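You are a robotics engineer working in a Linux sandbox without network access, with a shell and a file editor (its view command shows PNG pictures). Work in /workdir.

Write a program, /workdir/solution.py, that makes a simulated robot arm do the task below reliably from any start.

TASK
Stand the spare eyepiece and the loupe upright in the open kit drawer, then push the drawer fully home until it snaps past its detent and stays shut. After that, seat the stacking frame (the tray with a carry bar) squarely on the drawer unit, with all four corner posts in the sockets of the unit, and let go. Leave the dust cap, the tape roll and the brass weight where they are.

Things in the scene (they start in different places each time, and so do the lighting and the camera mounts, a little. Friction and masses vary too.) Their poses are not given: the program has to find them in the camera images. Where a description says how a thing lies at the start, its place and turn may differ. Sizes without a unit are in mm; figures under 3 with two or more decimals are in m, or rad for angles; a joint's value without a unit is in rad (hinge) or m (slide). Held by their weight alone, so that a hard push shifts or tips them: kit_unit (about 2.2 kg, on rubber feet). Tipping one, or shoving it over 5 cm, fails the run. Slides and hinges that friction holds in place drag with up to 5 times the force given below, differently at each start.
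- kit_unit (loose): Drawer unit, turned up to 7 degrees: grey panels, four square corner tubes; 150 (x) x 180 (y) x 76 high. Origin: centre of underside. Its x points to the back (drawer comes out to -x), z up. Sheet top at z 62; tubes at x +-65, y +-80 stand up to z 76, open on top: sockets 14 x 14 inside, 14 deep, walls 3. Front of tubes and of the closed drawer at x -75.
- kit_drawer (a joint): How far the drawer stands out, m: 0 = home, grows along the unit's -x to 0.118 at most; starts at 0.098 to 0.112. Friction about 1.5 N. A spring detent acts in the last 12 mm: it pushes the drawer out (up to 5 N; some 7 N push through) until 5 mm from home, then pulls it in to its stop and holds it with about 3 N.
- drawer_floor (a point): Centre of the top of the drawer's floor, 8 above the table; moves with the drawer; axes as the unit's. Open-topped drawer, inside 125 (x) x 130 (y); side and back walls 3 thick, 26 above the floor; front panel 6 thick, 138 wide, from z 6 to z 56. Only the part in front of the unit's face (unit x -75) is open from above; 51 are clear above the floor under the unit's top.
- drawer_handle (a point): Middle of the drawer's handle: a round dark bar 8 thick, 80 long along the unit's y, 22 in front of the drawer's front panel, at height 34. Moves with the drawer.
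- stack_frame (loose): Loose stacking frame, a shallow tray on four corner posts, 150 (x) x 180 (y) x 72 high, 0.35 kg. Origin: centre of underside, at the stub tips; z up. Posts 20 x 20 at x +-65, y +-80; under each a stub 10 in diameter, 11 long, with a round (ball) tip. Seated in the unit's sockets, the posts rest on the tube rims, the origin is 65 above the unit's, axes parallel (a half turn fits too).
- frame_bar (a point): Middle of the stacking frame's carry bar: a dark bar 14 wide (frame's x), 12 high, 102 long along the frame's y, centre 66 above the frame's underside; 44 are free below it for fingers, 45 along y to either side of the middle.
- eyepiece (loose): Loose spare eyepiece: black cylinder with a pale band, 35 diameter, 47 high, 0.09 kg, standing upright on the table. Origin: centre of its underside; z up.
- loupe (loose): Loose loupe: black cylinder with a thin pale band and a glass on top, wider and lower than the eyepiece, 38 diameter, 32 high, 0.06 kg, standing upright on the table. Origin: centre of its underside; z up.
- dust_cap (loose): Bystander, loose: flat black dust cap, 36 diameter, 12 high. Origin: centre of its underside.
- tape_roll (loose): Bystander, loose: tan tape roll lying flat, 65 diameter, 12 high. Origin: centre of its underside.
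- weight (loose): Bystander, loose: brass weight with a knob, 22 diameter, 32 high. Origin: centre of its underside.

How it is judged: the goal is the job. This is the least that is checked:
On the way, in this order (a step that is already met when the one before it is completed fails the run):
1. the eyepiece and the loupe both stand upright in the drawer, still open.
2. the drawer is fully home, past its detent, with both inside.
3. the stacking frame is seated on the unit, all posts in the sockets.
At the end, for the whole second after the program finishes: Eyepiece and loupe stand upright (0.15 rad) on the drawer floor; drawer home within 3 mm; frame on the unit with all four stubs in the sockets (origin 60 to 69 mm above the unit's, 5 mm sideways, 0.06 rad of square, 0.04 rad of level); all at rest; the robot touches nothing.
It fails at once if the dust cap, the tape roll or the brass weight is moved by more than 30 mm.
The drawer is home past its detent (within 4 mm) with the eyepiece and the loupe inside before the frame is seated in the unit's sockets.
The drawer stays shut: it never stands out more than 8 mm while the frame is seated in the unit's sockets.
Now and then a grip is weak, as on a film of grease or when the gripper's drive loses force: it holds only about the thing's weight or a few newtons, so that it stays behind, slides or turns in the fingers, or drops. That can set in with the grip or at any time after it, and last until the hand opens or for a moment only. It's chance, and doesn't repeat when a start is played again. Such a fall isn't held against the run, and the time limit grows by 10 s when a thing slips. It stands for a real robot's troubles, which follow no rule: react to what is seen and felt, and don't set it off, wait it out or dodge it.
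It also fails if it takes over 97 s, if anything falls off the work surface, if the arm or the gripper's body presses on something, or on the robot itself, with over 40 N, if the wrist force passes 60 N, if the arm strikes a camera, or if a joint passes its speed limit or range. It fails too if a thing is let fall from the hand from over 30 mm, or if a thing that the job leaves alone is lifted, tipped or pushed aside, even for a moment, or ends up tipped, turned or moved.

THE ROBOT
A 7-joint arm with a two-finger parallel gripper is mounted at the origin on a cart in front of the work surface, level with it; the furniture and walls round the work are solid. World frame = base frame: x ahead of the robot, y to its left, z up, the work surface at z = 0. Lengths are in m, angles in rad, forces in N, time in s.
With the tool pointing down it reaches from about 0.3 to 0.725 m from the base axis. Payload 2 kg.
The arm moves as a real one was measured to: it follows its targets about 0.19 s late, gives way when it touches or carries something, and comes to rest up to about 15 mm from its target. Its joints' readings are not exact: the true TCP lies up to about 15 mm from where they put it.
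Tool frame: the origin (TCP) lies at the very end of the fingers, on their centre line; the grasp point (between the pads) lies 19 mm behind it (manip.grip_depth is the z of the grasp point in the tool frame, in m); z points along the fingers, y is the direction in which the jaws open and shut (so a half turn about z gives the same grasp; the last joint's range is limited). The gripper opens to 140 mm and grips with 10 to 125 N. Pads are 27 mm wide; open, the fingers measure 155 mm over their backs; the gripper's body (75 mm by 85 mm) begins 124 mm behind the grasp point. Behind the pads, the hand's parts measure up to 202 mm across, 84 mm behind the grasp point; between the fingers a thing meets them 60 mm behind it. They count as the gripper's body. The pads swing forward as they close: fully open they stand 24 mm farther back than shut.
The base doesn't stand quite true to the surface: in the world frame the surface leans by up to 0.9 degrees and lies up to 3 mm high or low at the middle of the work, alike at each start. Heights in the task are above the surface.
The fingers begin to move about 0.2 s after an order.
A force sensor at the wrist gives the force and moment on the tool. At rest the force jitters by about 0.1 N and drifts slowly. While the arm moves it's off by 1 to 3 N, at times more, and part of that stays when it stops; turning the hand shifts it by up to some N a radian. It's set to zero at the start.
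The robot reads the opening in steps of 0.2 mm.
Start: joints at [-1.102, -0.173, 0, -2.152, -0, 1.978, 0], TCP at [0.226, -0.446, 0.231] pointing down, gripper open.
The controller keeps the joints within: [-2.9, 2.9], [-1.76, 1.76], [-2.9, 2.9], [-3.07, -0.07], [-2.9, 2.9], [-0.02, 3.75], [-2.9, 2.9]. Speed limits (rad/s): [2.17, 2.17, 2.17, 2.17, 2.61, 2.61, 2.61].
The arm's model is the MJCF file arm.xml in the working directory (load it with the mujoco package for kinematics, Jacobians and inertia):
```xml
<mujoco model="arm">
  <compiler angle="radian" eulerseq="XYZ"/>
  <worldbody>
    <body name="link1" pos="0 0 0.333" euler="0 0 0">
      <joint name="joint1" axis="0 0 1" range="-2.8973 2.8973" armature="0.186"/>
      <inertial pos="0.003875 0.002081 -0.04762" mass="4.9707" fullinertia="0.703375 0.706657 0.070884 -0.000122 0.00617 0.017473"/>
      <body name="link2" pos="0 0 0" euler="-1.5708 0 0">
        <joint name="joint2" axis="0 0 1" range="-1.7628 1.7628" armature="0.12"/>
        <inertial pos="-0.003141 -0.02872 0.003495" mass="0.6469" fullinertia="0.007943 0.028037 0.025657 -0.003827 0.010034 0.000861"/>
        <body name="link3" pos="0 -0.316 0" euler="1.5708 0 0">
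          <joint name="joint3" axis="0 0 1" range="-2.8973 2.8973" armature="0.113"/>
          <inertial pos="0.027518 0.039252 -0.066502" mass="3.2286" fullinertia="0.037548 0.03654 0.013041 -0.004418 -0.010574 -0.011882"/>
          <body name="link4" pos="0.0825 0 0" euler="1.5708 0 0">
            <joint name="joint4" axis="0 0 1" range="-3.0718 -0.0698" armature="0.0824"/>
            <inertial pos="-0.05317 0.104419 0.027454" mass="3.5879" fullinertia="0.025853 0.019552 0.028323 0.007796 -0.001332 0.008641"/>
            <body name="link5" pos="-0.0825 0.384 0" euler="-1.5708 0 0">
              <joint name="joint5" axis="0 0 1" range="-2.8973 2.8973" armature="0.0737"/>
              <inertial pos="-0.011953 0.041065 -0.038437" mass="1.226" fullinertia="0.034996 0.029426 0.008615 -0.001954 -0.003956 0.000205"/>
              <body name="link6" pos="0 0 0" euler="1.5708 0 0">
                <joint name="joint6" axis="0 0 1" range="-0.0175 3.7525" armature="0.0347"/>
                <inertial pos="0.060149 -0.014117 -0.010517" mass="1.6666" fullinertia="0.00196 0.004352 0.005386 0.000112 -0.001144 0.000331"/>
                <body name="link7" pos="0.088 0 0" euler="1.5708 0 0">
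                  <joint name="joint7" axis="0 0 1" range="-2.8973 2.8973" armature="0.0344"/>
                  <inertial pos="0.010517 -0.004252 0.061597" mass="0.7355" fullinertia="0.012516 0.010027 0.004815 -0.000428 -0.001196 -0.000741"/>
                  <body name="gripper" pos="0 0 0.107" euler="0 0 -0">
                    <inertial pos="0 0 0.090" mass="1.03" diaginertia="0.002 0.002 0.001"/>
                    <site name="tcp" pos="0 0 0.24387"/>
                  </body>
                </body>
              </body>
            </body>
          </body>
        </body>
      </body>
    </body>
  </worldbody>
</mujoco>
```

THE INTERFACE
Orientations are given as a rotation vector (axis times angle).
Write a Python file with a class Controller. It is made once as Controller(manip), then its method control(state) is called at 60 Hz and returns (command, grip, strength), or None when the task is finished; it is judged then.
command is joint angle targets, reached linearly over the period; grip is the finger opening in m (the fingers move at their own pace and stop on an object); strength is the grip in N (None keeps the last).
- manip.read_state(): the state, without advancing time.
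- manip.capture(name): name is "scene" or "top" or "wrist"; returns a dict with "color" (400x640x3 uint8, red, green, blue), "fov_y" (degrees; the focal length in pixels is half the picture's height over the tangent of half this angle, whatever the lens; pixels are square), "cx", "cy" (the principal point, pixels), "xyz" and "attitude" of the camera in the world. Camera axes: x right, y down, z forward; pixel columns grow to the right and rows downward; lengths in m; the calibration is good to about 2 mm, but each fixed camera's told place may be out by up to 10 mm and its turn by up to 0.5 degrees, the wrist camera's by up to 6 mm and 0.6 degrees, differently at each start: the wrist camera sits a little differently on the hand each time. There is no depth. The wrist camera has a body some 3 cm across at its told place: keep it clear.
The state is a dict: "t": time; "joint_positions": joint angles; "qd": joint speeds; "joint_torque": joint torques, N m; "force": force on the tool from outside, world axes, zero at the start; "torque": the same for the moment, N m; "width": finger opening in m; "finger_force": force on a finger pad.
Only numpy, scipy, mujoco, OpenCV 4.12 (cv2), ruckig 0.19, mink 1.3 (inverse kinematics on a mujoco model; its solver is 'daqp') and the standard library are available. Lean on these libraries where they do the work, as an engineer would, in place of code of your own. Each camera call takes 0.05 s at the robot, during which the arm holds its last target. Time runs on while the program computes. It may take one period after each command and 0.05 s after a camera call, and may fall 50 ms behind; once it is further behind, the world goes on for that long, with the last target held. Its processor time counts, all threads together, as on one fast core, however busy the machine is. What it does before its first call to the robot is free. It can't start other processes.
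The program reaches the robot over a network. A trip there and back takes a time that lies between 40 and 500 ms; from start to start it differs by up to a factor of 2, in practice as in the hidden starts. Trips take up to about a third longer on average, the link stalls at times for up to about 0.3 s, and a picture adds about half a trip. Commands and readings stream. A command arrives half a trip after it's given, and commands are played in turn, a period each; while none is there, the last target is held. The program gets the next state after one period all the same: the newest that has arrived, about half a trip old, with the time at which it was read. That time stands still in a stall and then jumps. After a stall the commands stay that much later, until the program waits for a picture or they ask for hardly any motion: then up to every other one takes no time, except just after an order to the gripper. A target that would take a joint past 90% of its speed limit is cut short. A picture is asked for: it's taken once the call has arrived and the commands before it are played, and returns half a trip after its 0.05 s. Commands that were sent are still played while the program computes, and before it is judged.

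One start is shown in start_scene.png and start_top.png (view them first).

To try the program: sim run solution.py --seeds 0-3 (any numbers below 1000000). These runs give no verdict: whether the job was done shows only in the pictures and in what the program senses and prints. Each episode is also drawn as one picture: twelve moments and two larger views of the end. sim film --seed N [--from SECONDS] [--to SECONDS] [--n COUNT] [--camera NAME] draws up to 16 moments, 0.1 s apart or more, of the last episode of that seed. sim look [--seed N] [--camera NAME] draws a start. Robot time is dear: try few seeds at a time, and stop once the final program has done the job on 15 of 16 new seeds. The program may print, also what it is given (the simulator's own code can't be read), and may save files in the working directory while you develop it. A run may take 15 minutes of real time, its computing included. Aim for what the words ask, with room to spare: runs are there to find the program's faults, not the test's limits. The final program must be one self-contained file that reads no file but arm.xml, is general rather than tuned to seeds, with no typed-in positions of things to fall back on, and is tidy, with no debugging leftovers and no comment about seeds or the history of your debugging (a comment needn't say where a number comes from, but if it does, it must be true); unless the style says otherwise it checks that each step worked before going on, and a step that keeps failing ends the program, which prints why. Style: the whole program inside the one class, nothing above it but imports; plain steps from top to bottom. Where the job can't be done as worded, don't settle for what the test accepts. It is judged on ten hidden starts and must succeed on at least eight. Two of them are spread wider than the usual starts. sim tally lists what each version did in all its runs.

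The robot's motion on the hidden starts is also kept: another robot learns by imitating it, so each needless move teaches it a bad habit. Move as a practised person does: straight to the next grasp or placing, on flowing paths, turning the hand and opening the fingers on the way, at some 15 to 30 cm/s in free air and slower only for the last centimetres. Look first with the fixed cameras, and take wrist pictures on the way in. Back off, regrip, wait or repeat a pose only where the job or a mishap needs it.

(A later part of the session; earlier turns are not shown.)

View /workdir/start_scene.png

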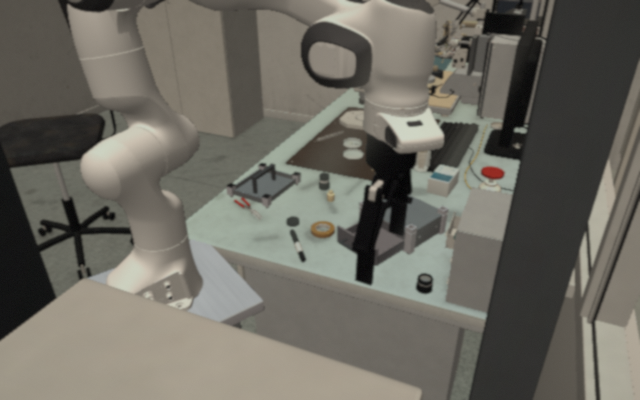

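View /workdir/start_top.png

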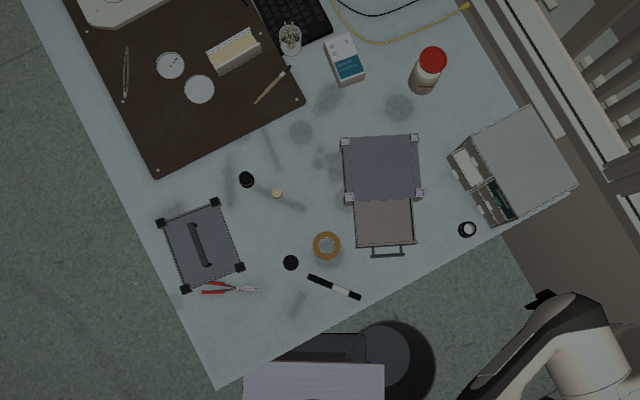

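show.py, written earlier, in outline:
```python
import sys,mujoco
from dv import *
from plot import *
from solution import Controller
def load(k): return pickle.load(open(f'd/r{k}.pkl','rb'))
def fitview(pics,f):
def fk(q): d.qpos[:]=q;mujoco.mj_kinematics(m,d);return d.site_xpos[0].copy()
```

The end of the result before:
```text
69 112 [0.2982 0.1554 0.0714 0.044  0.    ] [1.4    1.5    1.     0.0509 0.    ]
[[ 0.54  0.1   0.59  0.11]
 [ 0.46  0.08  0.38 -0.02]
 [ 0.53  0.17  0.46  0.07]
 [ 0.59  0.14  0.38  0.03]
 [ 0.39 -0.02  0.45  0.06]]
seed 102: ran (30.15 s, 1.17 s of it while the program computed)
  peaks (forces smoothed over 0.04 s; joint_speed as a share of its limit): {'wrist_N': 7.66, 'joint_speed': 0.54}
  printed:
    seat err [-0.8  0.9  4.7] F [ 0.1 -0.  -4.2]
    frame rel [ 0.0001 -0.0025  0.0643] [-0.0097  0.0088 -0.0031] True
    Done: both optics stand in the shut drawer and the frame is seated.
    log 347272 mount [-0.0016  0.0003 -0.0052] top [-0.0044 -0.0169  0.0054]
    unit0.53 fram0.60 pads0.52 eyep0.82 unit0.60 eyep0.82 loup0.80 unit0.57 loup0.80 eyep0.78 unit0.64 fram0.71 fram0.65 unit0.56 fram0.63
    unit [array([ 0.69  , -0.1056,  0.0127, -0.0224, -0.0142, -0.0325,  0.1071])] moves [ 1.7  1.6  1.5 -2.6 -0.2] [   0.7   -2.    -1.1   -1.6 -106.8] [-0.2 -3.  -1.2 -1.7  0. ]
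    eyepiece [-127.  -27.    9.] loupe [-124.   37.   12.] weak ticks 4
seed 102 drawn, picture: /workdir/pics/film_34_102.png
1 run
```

```bash
cd /workdir && python - <<'E'
from show import *
log,_,_=load(347272)
print('max force on way down', max(np.linalg.norm(l[0]['force']) for l in log if 3<l[0]['t'] and l[0]['t']<4.6 and l[0]['width']>.05), 'finger', max(l[0]['finger_force'] for l in log if l[0]['t']<4.6 and l[0]['width']>.05))
E
sim run solution.py --seeds 200-203
```

```text
max force on way down 2.1405907927006402 finger 0.0
seed 200: ran (30.09 s, 0.95 s of it while the program computed)
  peaks (forces smoothed over 0.04 s; joint_speed as a share of its limit): {'wrist_N': 8.97, 'joint_speed': 0.4}
  printed:
    Done: both optics stand in the shut drawer and the frame is seated.
seed 201: ran (29.5 s, 0.98 s of it while the program computed)
  peaks (forces smoothed over 0.04 s; joint_speed as a share of its limit): {'wrist_N': 10.44, 'joint_speed': 0.44}
  printed:
    Done: both optics stand in the shut drawer and the frame is seated.
seed 202: ran (28.68 s, 0.97 s of it while the program computed)
  peaks (forces smoothed over 0.04 s; joint_speed as a share of its limit): {'wrist_N': 6.57, 'joint_speed': 0.66}
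  printed:
    Done: both optics stand in the shut drawer and the frame is seated.
seed 203: ran (30.49 s, 0.88 s of it while the program computed)
  peaks (forces smoothed over 0.04 s; joint_speed as a share of its limit): {'wrist_N': 9.32, 'joint_speed': 0.63}
  printed:
    Done: both optics stand in the shut drawer and the frame is seated.
seed 200 drawn, picture: /workdir/pics/film_38_200.png
seed 201 drawn, picture: /workdir/pics/film_38_201.png
seed 202 drawn, picture: /workdir/pics/film_38_202.png
seed 203 drawn, picture: /workdir/pics/film_38_203.png
4 run
```

```bash
cd /workdir && sim run solution.py --seeds 204-207
```

```text
seed 204: ran (29.78 s, 0.82 s of it while the program computed)
  peaks (forces smoothed over 0.04 s; joint_speed as a share of its limit): {'wrist_N': 6.54, 'joint_speed': 0.43}
  printed:
    Done: both optics stand in the shut drawer and the frame is seated.
seed 205: ran (28.65 s, 0.92 s of it while the program computed)
  peaks (forces smoothed over 0.04 s; joint_speed as a share of its limit): {'wrist_N': 9.04, 'joint_speed': 0.68}
  printed:
    Done: both optics stand in the shut drawer and the frame is seated.
seed 206: ran (35.39 s, 0.95 s of it while the program computed)
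  peaks (forces smoothed over 0.04 s; joint_speed as a share of its limit): {'wrist_N': 8.58, 'joint_speed': 0.68}
  printed:
    Trying to seat the frame, at 23.2 s: it slipped from the fingers.
    Trying to seat the frame, at 25.9 s: it slipped from the fingers.
    Done: both optics stand in the shut drawer and the frame is seated.
seed 207: ran (29.6 s, 0.91 s of it while the program computed)
  peaks (forces smoothed over 0.04 s; joint_speed as a share of its limit): {'wrist_N': 9.64, 'joint_speed': 0.69}
  printed:
    Done: both optics stand in the shut drawer and the frame is seated.
seed 204 drawn, picture: /workdir/pics/film_42_204.png
seed 205 drawn, picture: /workdir/pics/film_42_205.png
seed 206 drawn, picture: /workdir/pics/film_42_206.png
seed 207 drawn, picture: /workdir/pics/film_42_207.png
4 run
```

```bash
cd /workdir && sim film --seed 206 --from 22.2 --to 26.4 --n 16 --camera wrist
```

```text
picture: /workdir/pics/part_5_206.png
```

View /workdir/pics/part_5_206.png

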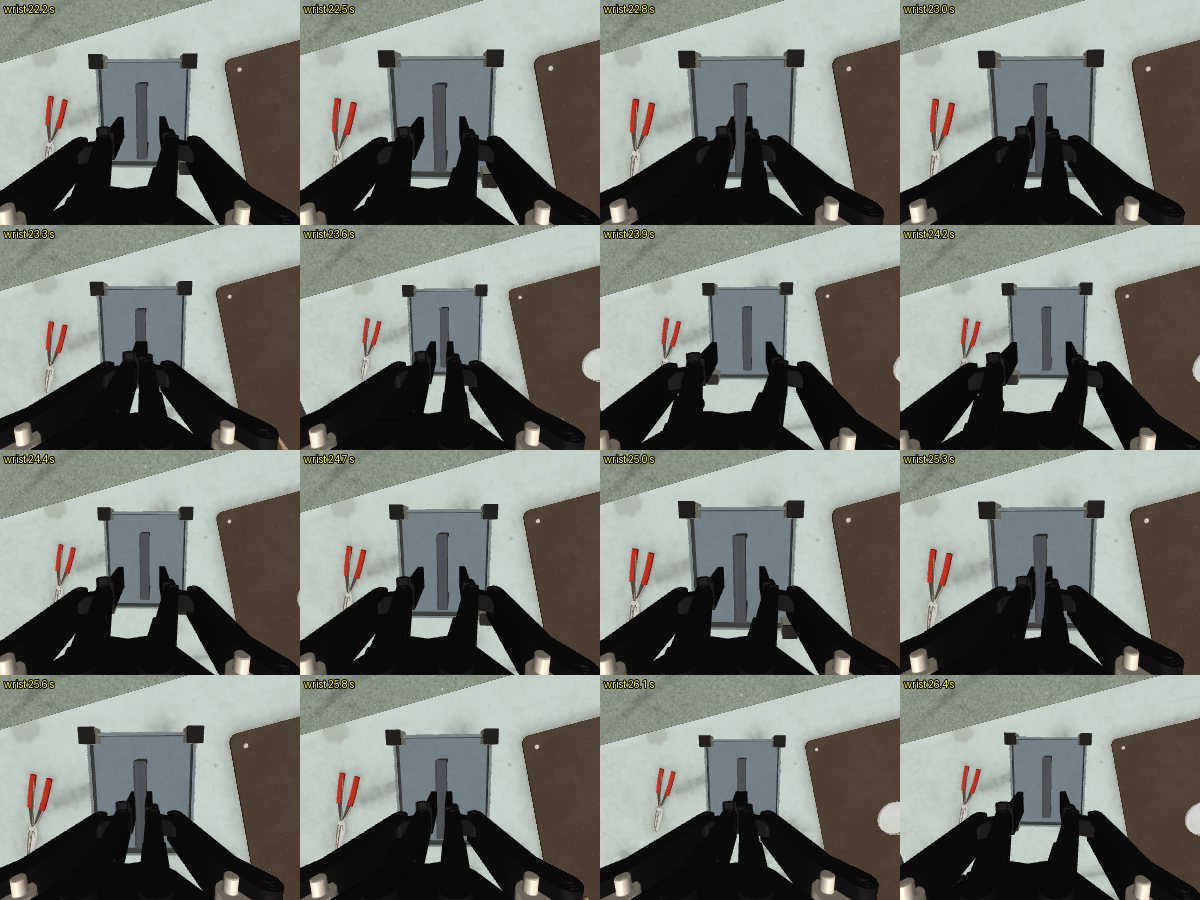

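```bash
cd /workdir && sim run solution.py --seeds 208-211
```

```text
seed 208: ran (28.87 s, 0.91 s of it while the program computed)
  peaks (forces smoothed over 0.04 s; joint_speed as a share of its limit): {'wrist_N': 7.77, 'joint_speed': 0.69}
  printed:
    Done: both optics stand in the shut drawer and the frame is seated.
seed 209: ran (29.91 s, 0.9 s of it while the program computed)
  peaks (forces smoothed over 0.04 s; joint_speed as a share of its limit): {'wrist_N': 7.86, 'joint_speed': 0.69}
  printed:
    Done: both optics stand in the shut drawer and the frame is seated.
seed 210: ran (32.41 s, 0.92 s of it while the program computed)
  peaks (forces smoothed over 0.04 s; joint_speed as a share of its limit): {'wrist_N': 15.12, 'joint_speed': 0.73}
  printed:
    Trying to shut the drawer, at 18.5 s: it stands out 7 mm.
    Done: both optics stand in the shut drawer and the frame is seated.
seed 211: ran (34.1 s, 0.92 s of it while the program computed)
  peaks (forces smoothed over 0.04 s; joint_speed as a share of its limit): {'wrist_N': 9.85, 'joint_speed': 0.59}
  printed:
    Trying to stow the eyepiece, at 12.4 s: it slipped from the fingers.
    Done: both optics stand in the shut drawer and the frame is seated.
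seed 208 drawn, picture: /workdir/pics/film_46_208.png
seed 209 drawn, picture: /workdir/pics/film_46_209.png
seed 210 drawn, picture: /workdir/pics/film_46_210.png
seed 211 drawn, picture: /workdir/pics/film_46_211.png
4 run
```

```bash
cd /workdir && sim run solution.py --seeds 212-215; sim tally | tail -2; sim film --seed 210 --from 15.4 --to 22 --n 16 --camera wrist
```

```text
seed 212: ran (29.36 s, 1.0 s of it while the program computed)
  peaks (forces smoothed over 0.04 s; joint_speed as a share of its limit): {'wrist_N': 11.29, 'joint_speed': 0.67}
  printed:
    Done: both optics stand in the shut drawer and the frame is seated.
seed 213: ran (29.5 s, 1.02 s of it while the program computed)
  peaks (forces smoothed over 0.04 s; joint_speed as a share of its limit): {'wrist_N': 6.55, 'joint_speed': 0.68}
  printed:
    Done: both optics stand in the shut drawer and the frame is seated.
seed 214: ran (29.89 s, 1.94 s of it while the program computed)
  peaks (forces smoothed over 0.04 s; joint_speed as a share of its limit): {'wrist_N': 6.93, 'joint_speed': 0.72}
  printed:
    Done: both optics stand in the shut drawer and the frame is seated.
seed 215: ran (30.89 s, 1.01 s of it while the program computed)
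  peaks (forces smoothed over 0.04 s; joint_speed as a share of its limit): {'wrist_N': 9.96, 'joint_speed': 0.7}
  printed:
    Done: both optics stand in the shut drawer and the frame is seated.
seed 212 drawn, picture: /workdir/pics/film_50_212.png
seed 213 drawn, picture: /workdir/pics/film_50_213.png
seed 214 drawn, picture: /workdir/pics/film_50_214.png
seed 215 drawn, picture: /workdir/pics/film_50_215.png
4 run
version 15, dev.py: 1 runs, on seeds 102; peak wrist force 8 N, highest fall 3 mm, largest shift of a thing to be left alone 0 mm
version 16, solution.py as it stands: 16 runs, on seeds 200-215; peak wrist force 15 N, highest fall 2 mm, largest shift of a thing to be left alone 0 mm
picture: /workdir/pics/part_6_210.png
```

```bash
cd /workdir && python - <<'E'
import cv2,glob,numpy as np
ims=[]
for s in range(200,216):
    f=cv2.imread(glob.glob(f'pics/film_*_{s}.png')[0]);im=cv2.convertScaleAbs(f[675:][70:380,130:470],alpha=1.3);im=cv2.resize(im,None,fx=1.3,fy=1.3)
    cv2.putText(im,str(s),(4,22),0,.8,(0,0,255),2);ims.append(im)
cv2.imwrite('m.png',np.vstack([np.hstack(ims[i:i+4]) for i in range(0,16,4)]))
E
```

View /workdir/m.png

View /workdir/pics/part_6_210.png

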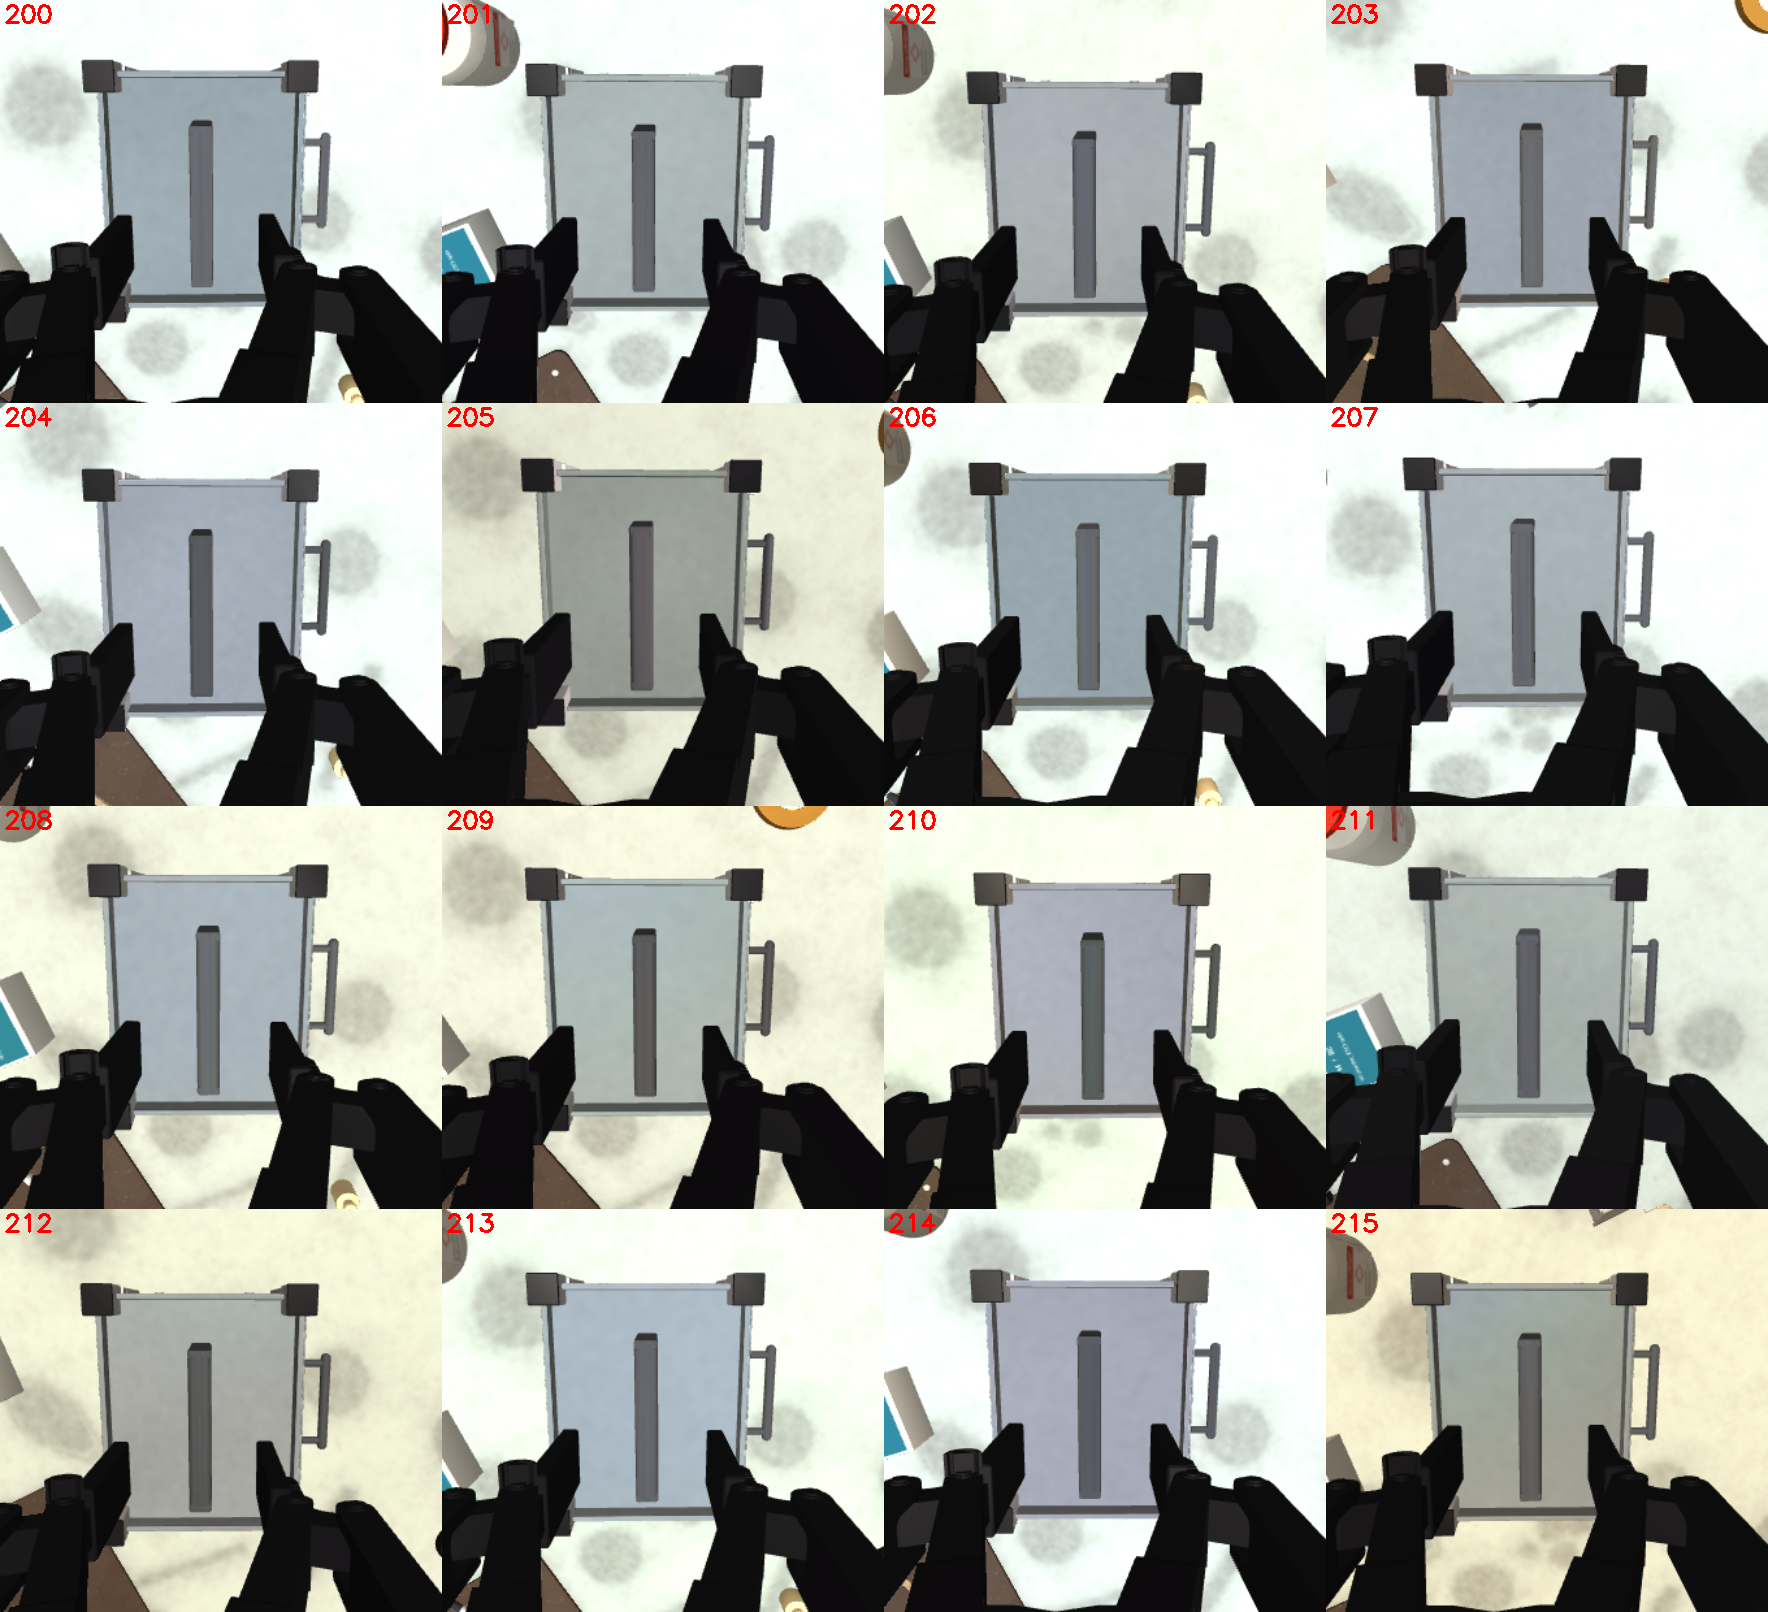

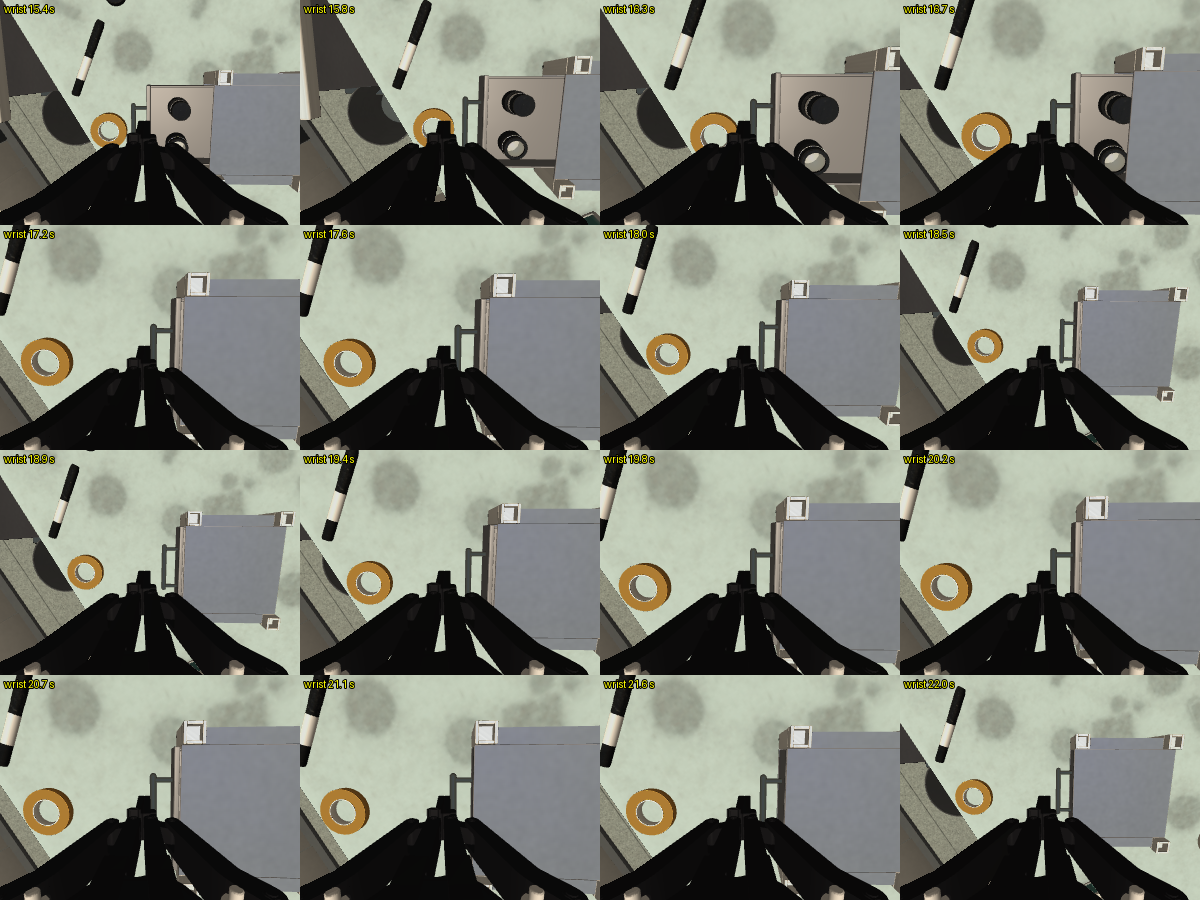

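```bash
cd /workdir && f=$(sim film --seed 210 --from 0 --to 25.5 --n 2 --camera top | awk '{print $2}'); cp $f m.png; sed -n '/def optic_grip/,/# ---.* moving/p' solution.py; grep -n -i 'seed\|debug\|grasp_yaw\|open(' solution.py; wc -l solution.py; sim tally | tail -1
```

View /workdir/m.png

```text
    def optic_grip(self, thing, easy):
        """A central grip with the easy turn of the hand, unless another keeps it clearer of what stands round the optic."""
        if self.lying(thing):
            return self.pose(thing[:3], self.nearest_yaw(thing[5], thing))
        clutter = self.clutter(thing)
        fingers = list(product(np.arange(-0.024, 0.025, 0.004), np.arange(0.028, 0.05, 0.004), (0.03, 0.06, 0.09)))
        knuckles = list(product(np.arange(-0.03, 0.031, 0.004), np.arange(0.05, 0.09, 0.005), [0.1]))

        def grip(yaw, aside):
            return self.pose(thing[:3] + [aside * np.cos(yaw), aside * np.sin(yaw), 0.01], yaw)

        def cost(yaw, aside):
            sides = [np.r_[grip(yaw, aside)[:2], thing[2], 0, 0, turn, 0] for turn in (yaw, yaw + np.pi)]
            near, far = (max(clutter(self.place(side, part)).mean() for side in sides) for part in (fingers, knuckles))
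            return 2 * near + far + 0.2 * abs(yaw - easy) + 12 * abs(aside)

        yaws = [yaw for yaw in easy + np.arange(-1.5, 1.55, 0.1) if self.in_range(yaw, thing)]
        return grip(*min(product(yaws, (-0.005, 0, 0.005)), key=lambda choice: cost(*choice)))

    def clear_place(self):
        """The place on the table with most room for the hand to lean to the left and right."""
        clutter = self.clutter()
        room = np.array(list(product(np.arange(-0.06, 0.061, 0.005), np.arange(-0.12, 0.121, 0.005), [0])))
        weights = np.exp(-np.hypot(room[:, 0] / 0.03, room[:, 1] / 0.04))
        places = np.array(list(product(np.arange(0.37, 0.6, 0.01), np.arange(-0.04, 0.2, 0.01), [self.table])))
        return min(places, key=lambda place: clutter(place + room) @ weights)

    def clutter(self, optic=None):
        """A function of world points: 1 where the top picture shows something other than bare table.

        When an optic is to be gripped, neither it nor mere lines, such as the table's rim, count.
        """
        view = deepcopy(self.top)
        view.xyz += self.top_error
        colour = cv2.GaussianBlur(view.colour.astype(np.float32), (0, 0), 0.6) / view.white
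        edges = np.hypot(cv2.Sobel(colour, cv2.CV_32F, 1, 0), cv2.Sobel(colour, cv2.CV_32F, 0, 1)).max(2)
        view.clear = (edges < 0.55).astype(np.float32)
        if optic is not None:
            self.mask(view, self.place(optic, np.vstack([self.ring(0, 0.025), self.ring(0.04, 0.024)])), 1)
        view.clear = cv2.morphologyEx(view.clear, cv2.MORPH_OPEN, np.ones((11, 11)))  # fills bodies in between their edges
        if optic is not None:
            view.clear = cv2.morphologyEx(view.clear, cv2.MORPH_CLOSE, np.ones((5, 5)))
        unit, frame = self.things["unit"], self.things["frame"]
        self.mask(view, self.place(unit, list(product((-0.075, 0.075), (-0.09, 0.09), (0, 0.076)))))
        self.mask(view, self.place(unit, list(product((-0.075 - unit[6], 0), (-0.069, 0.069), (0, 0.056)))))
        self.mask(view, self.place(frame, list(product((-0.075, 0.075), (-0.09, 0.09), (0, 0.042)))))
        return lambda points: 1 - self.sample(view.clear, self.project(view, points)[None])[0]

    # ------------------------------------------------------------------ moving
943 solution.py
version 16, solution.py as it stands: 16 runs, on seeds 200-215; peak wrist force 15 N, highest fall 2 mm, largest shift of a thing to be left alone 0 mm
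```

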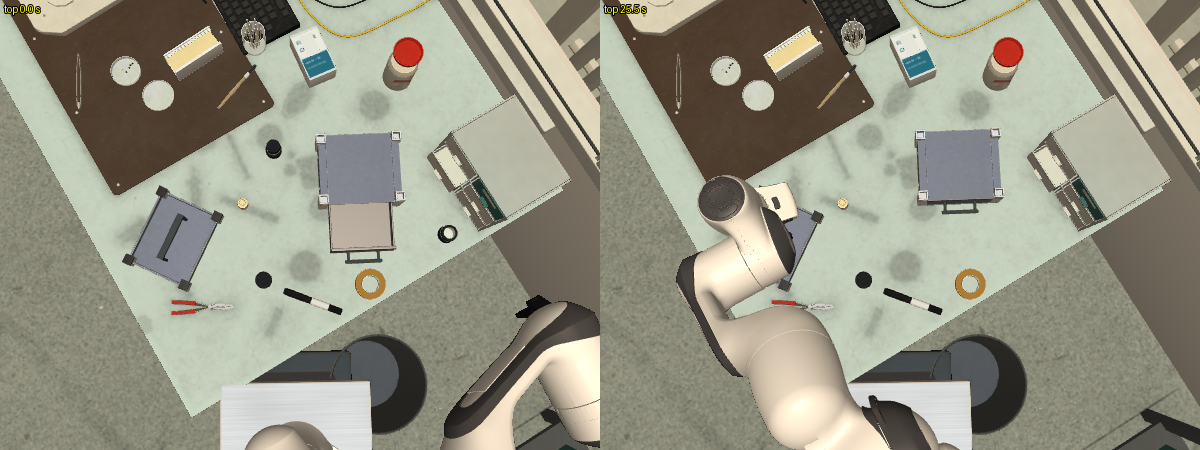

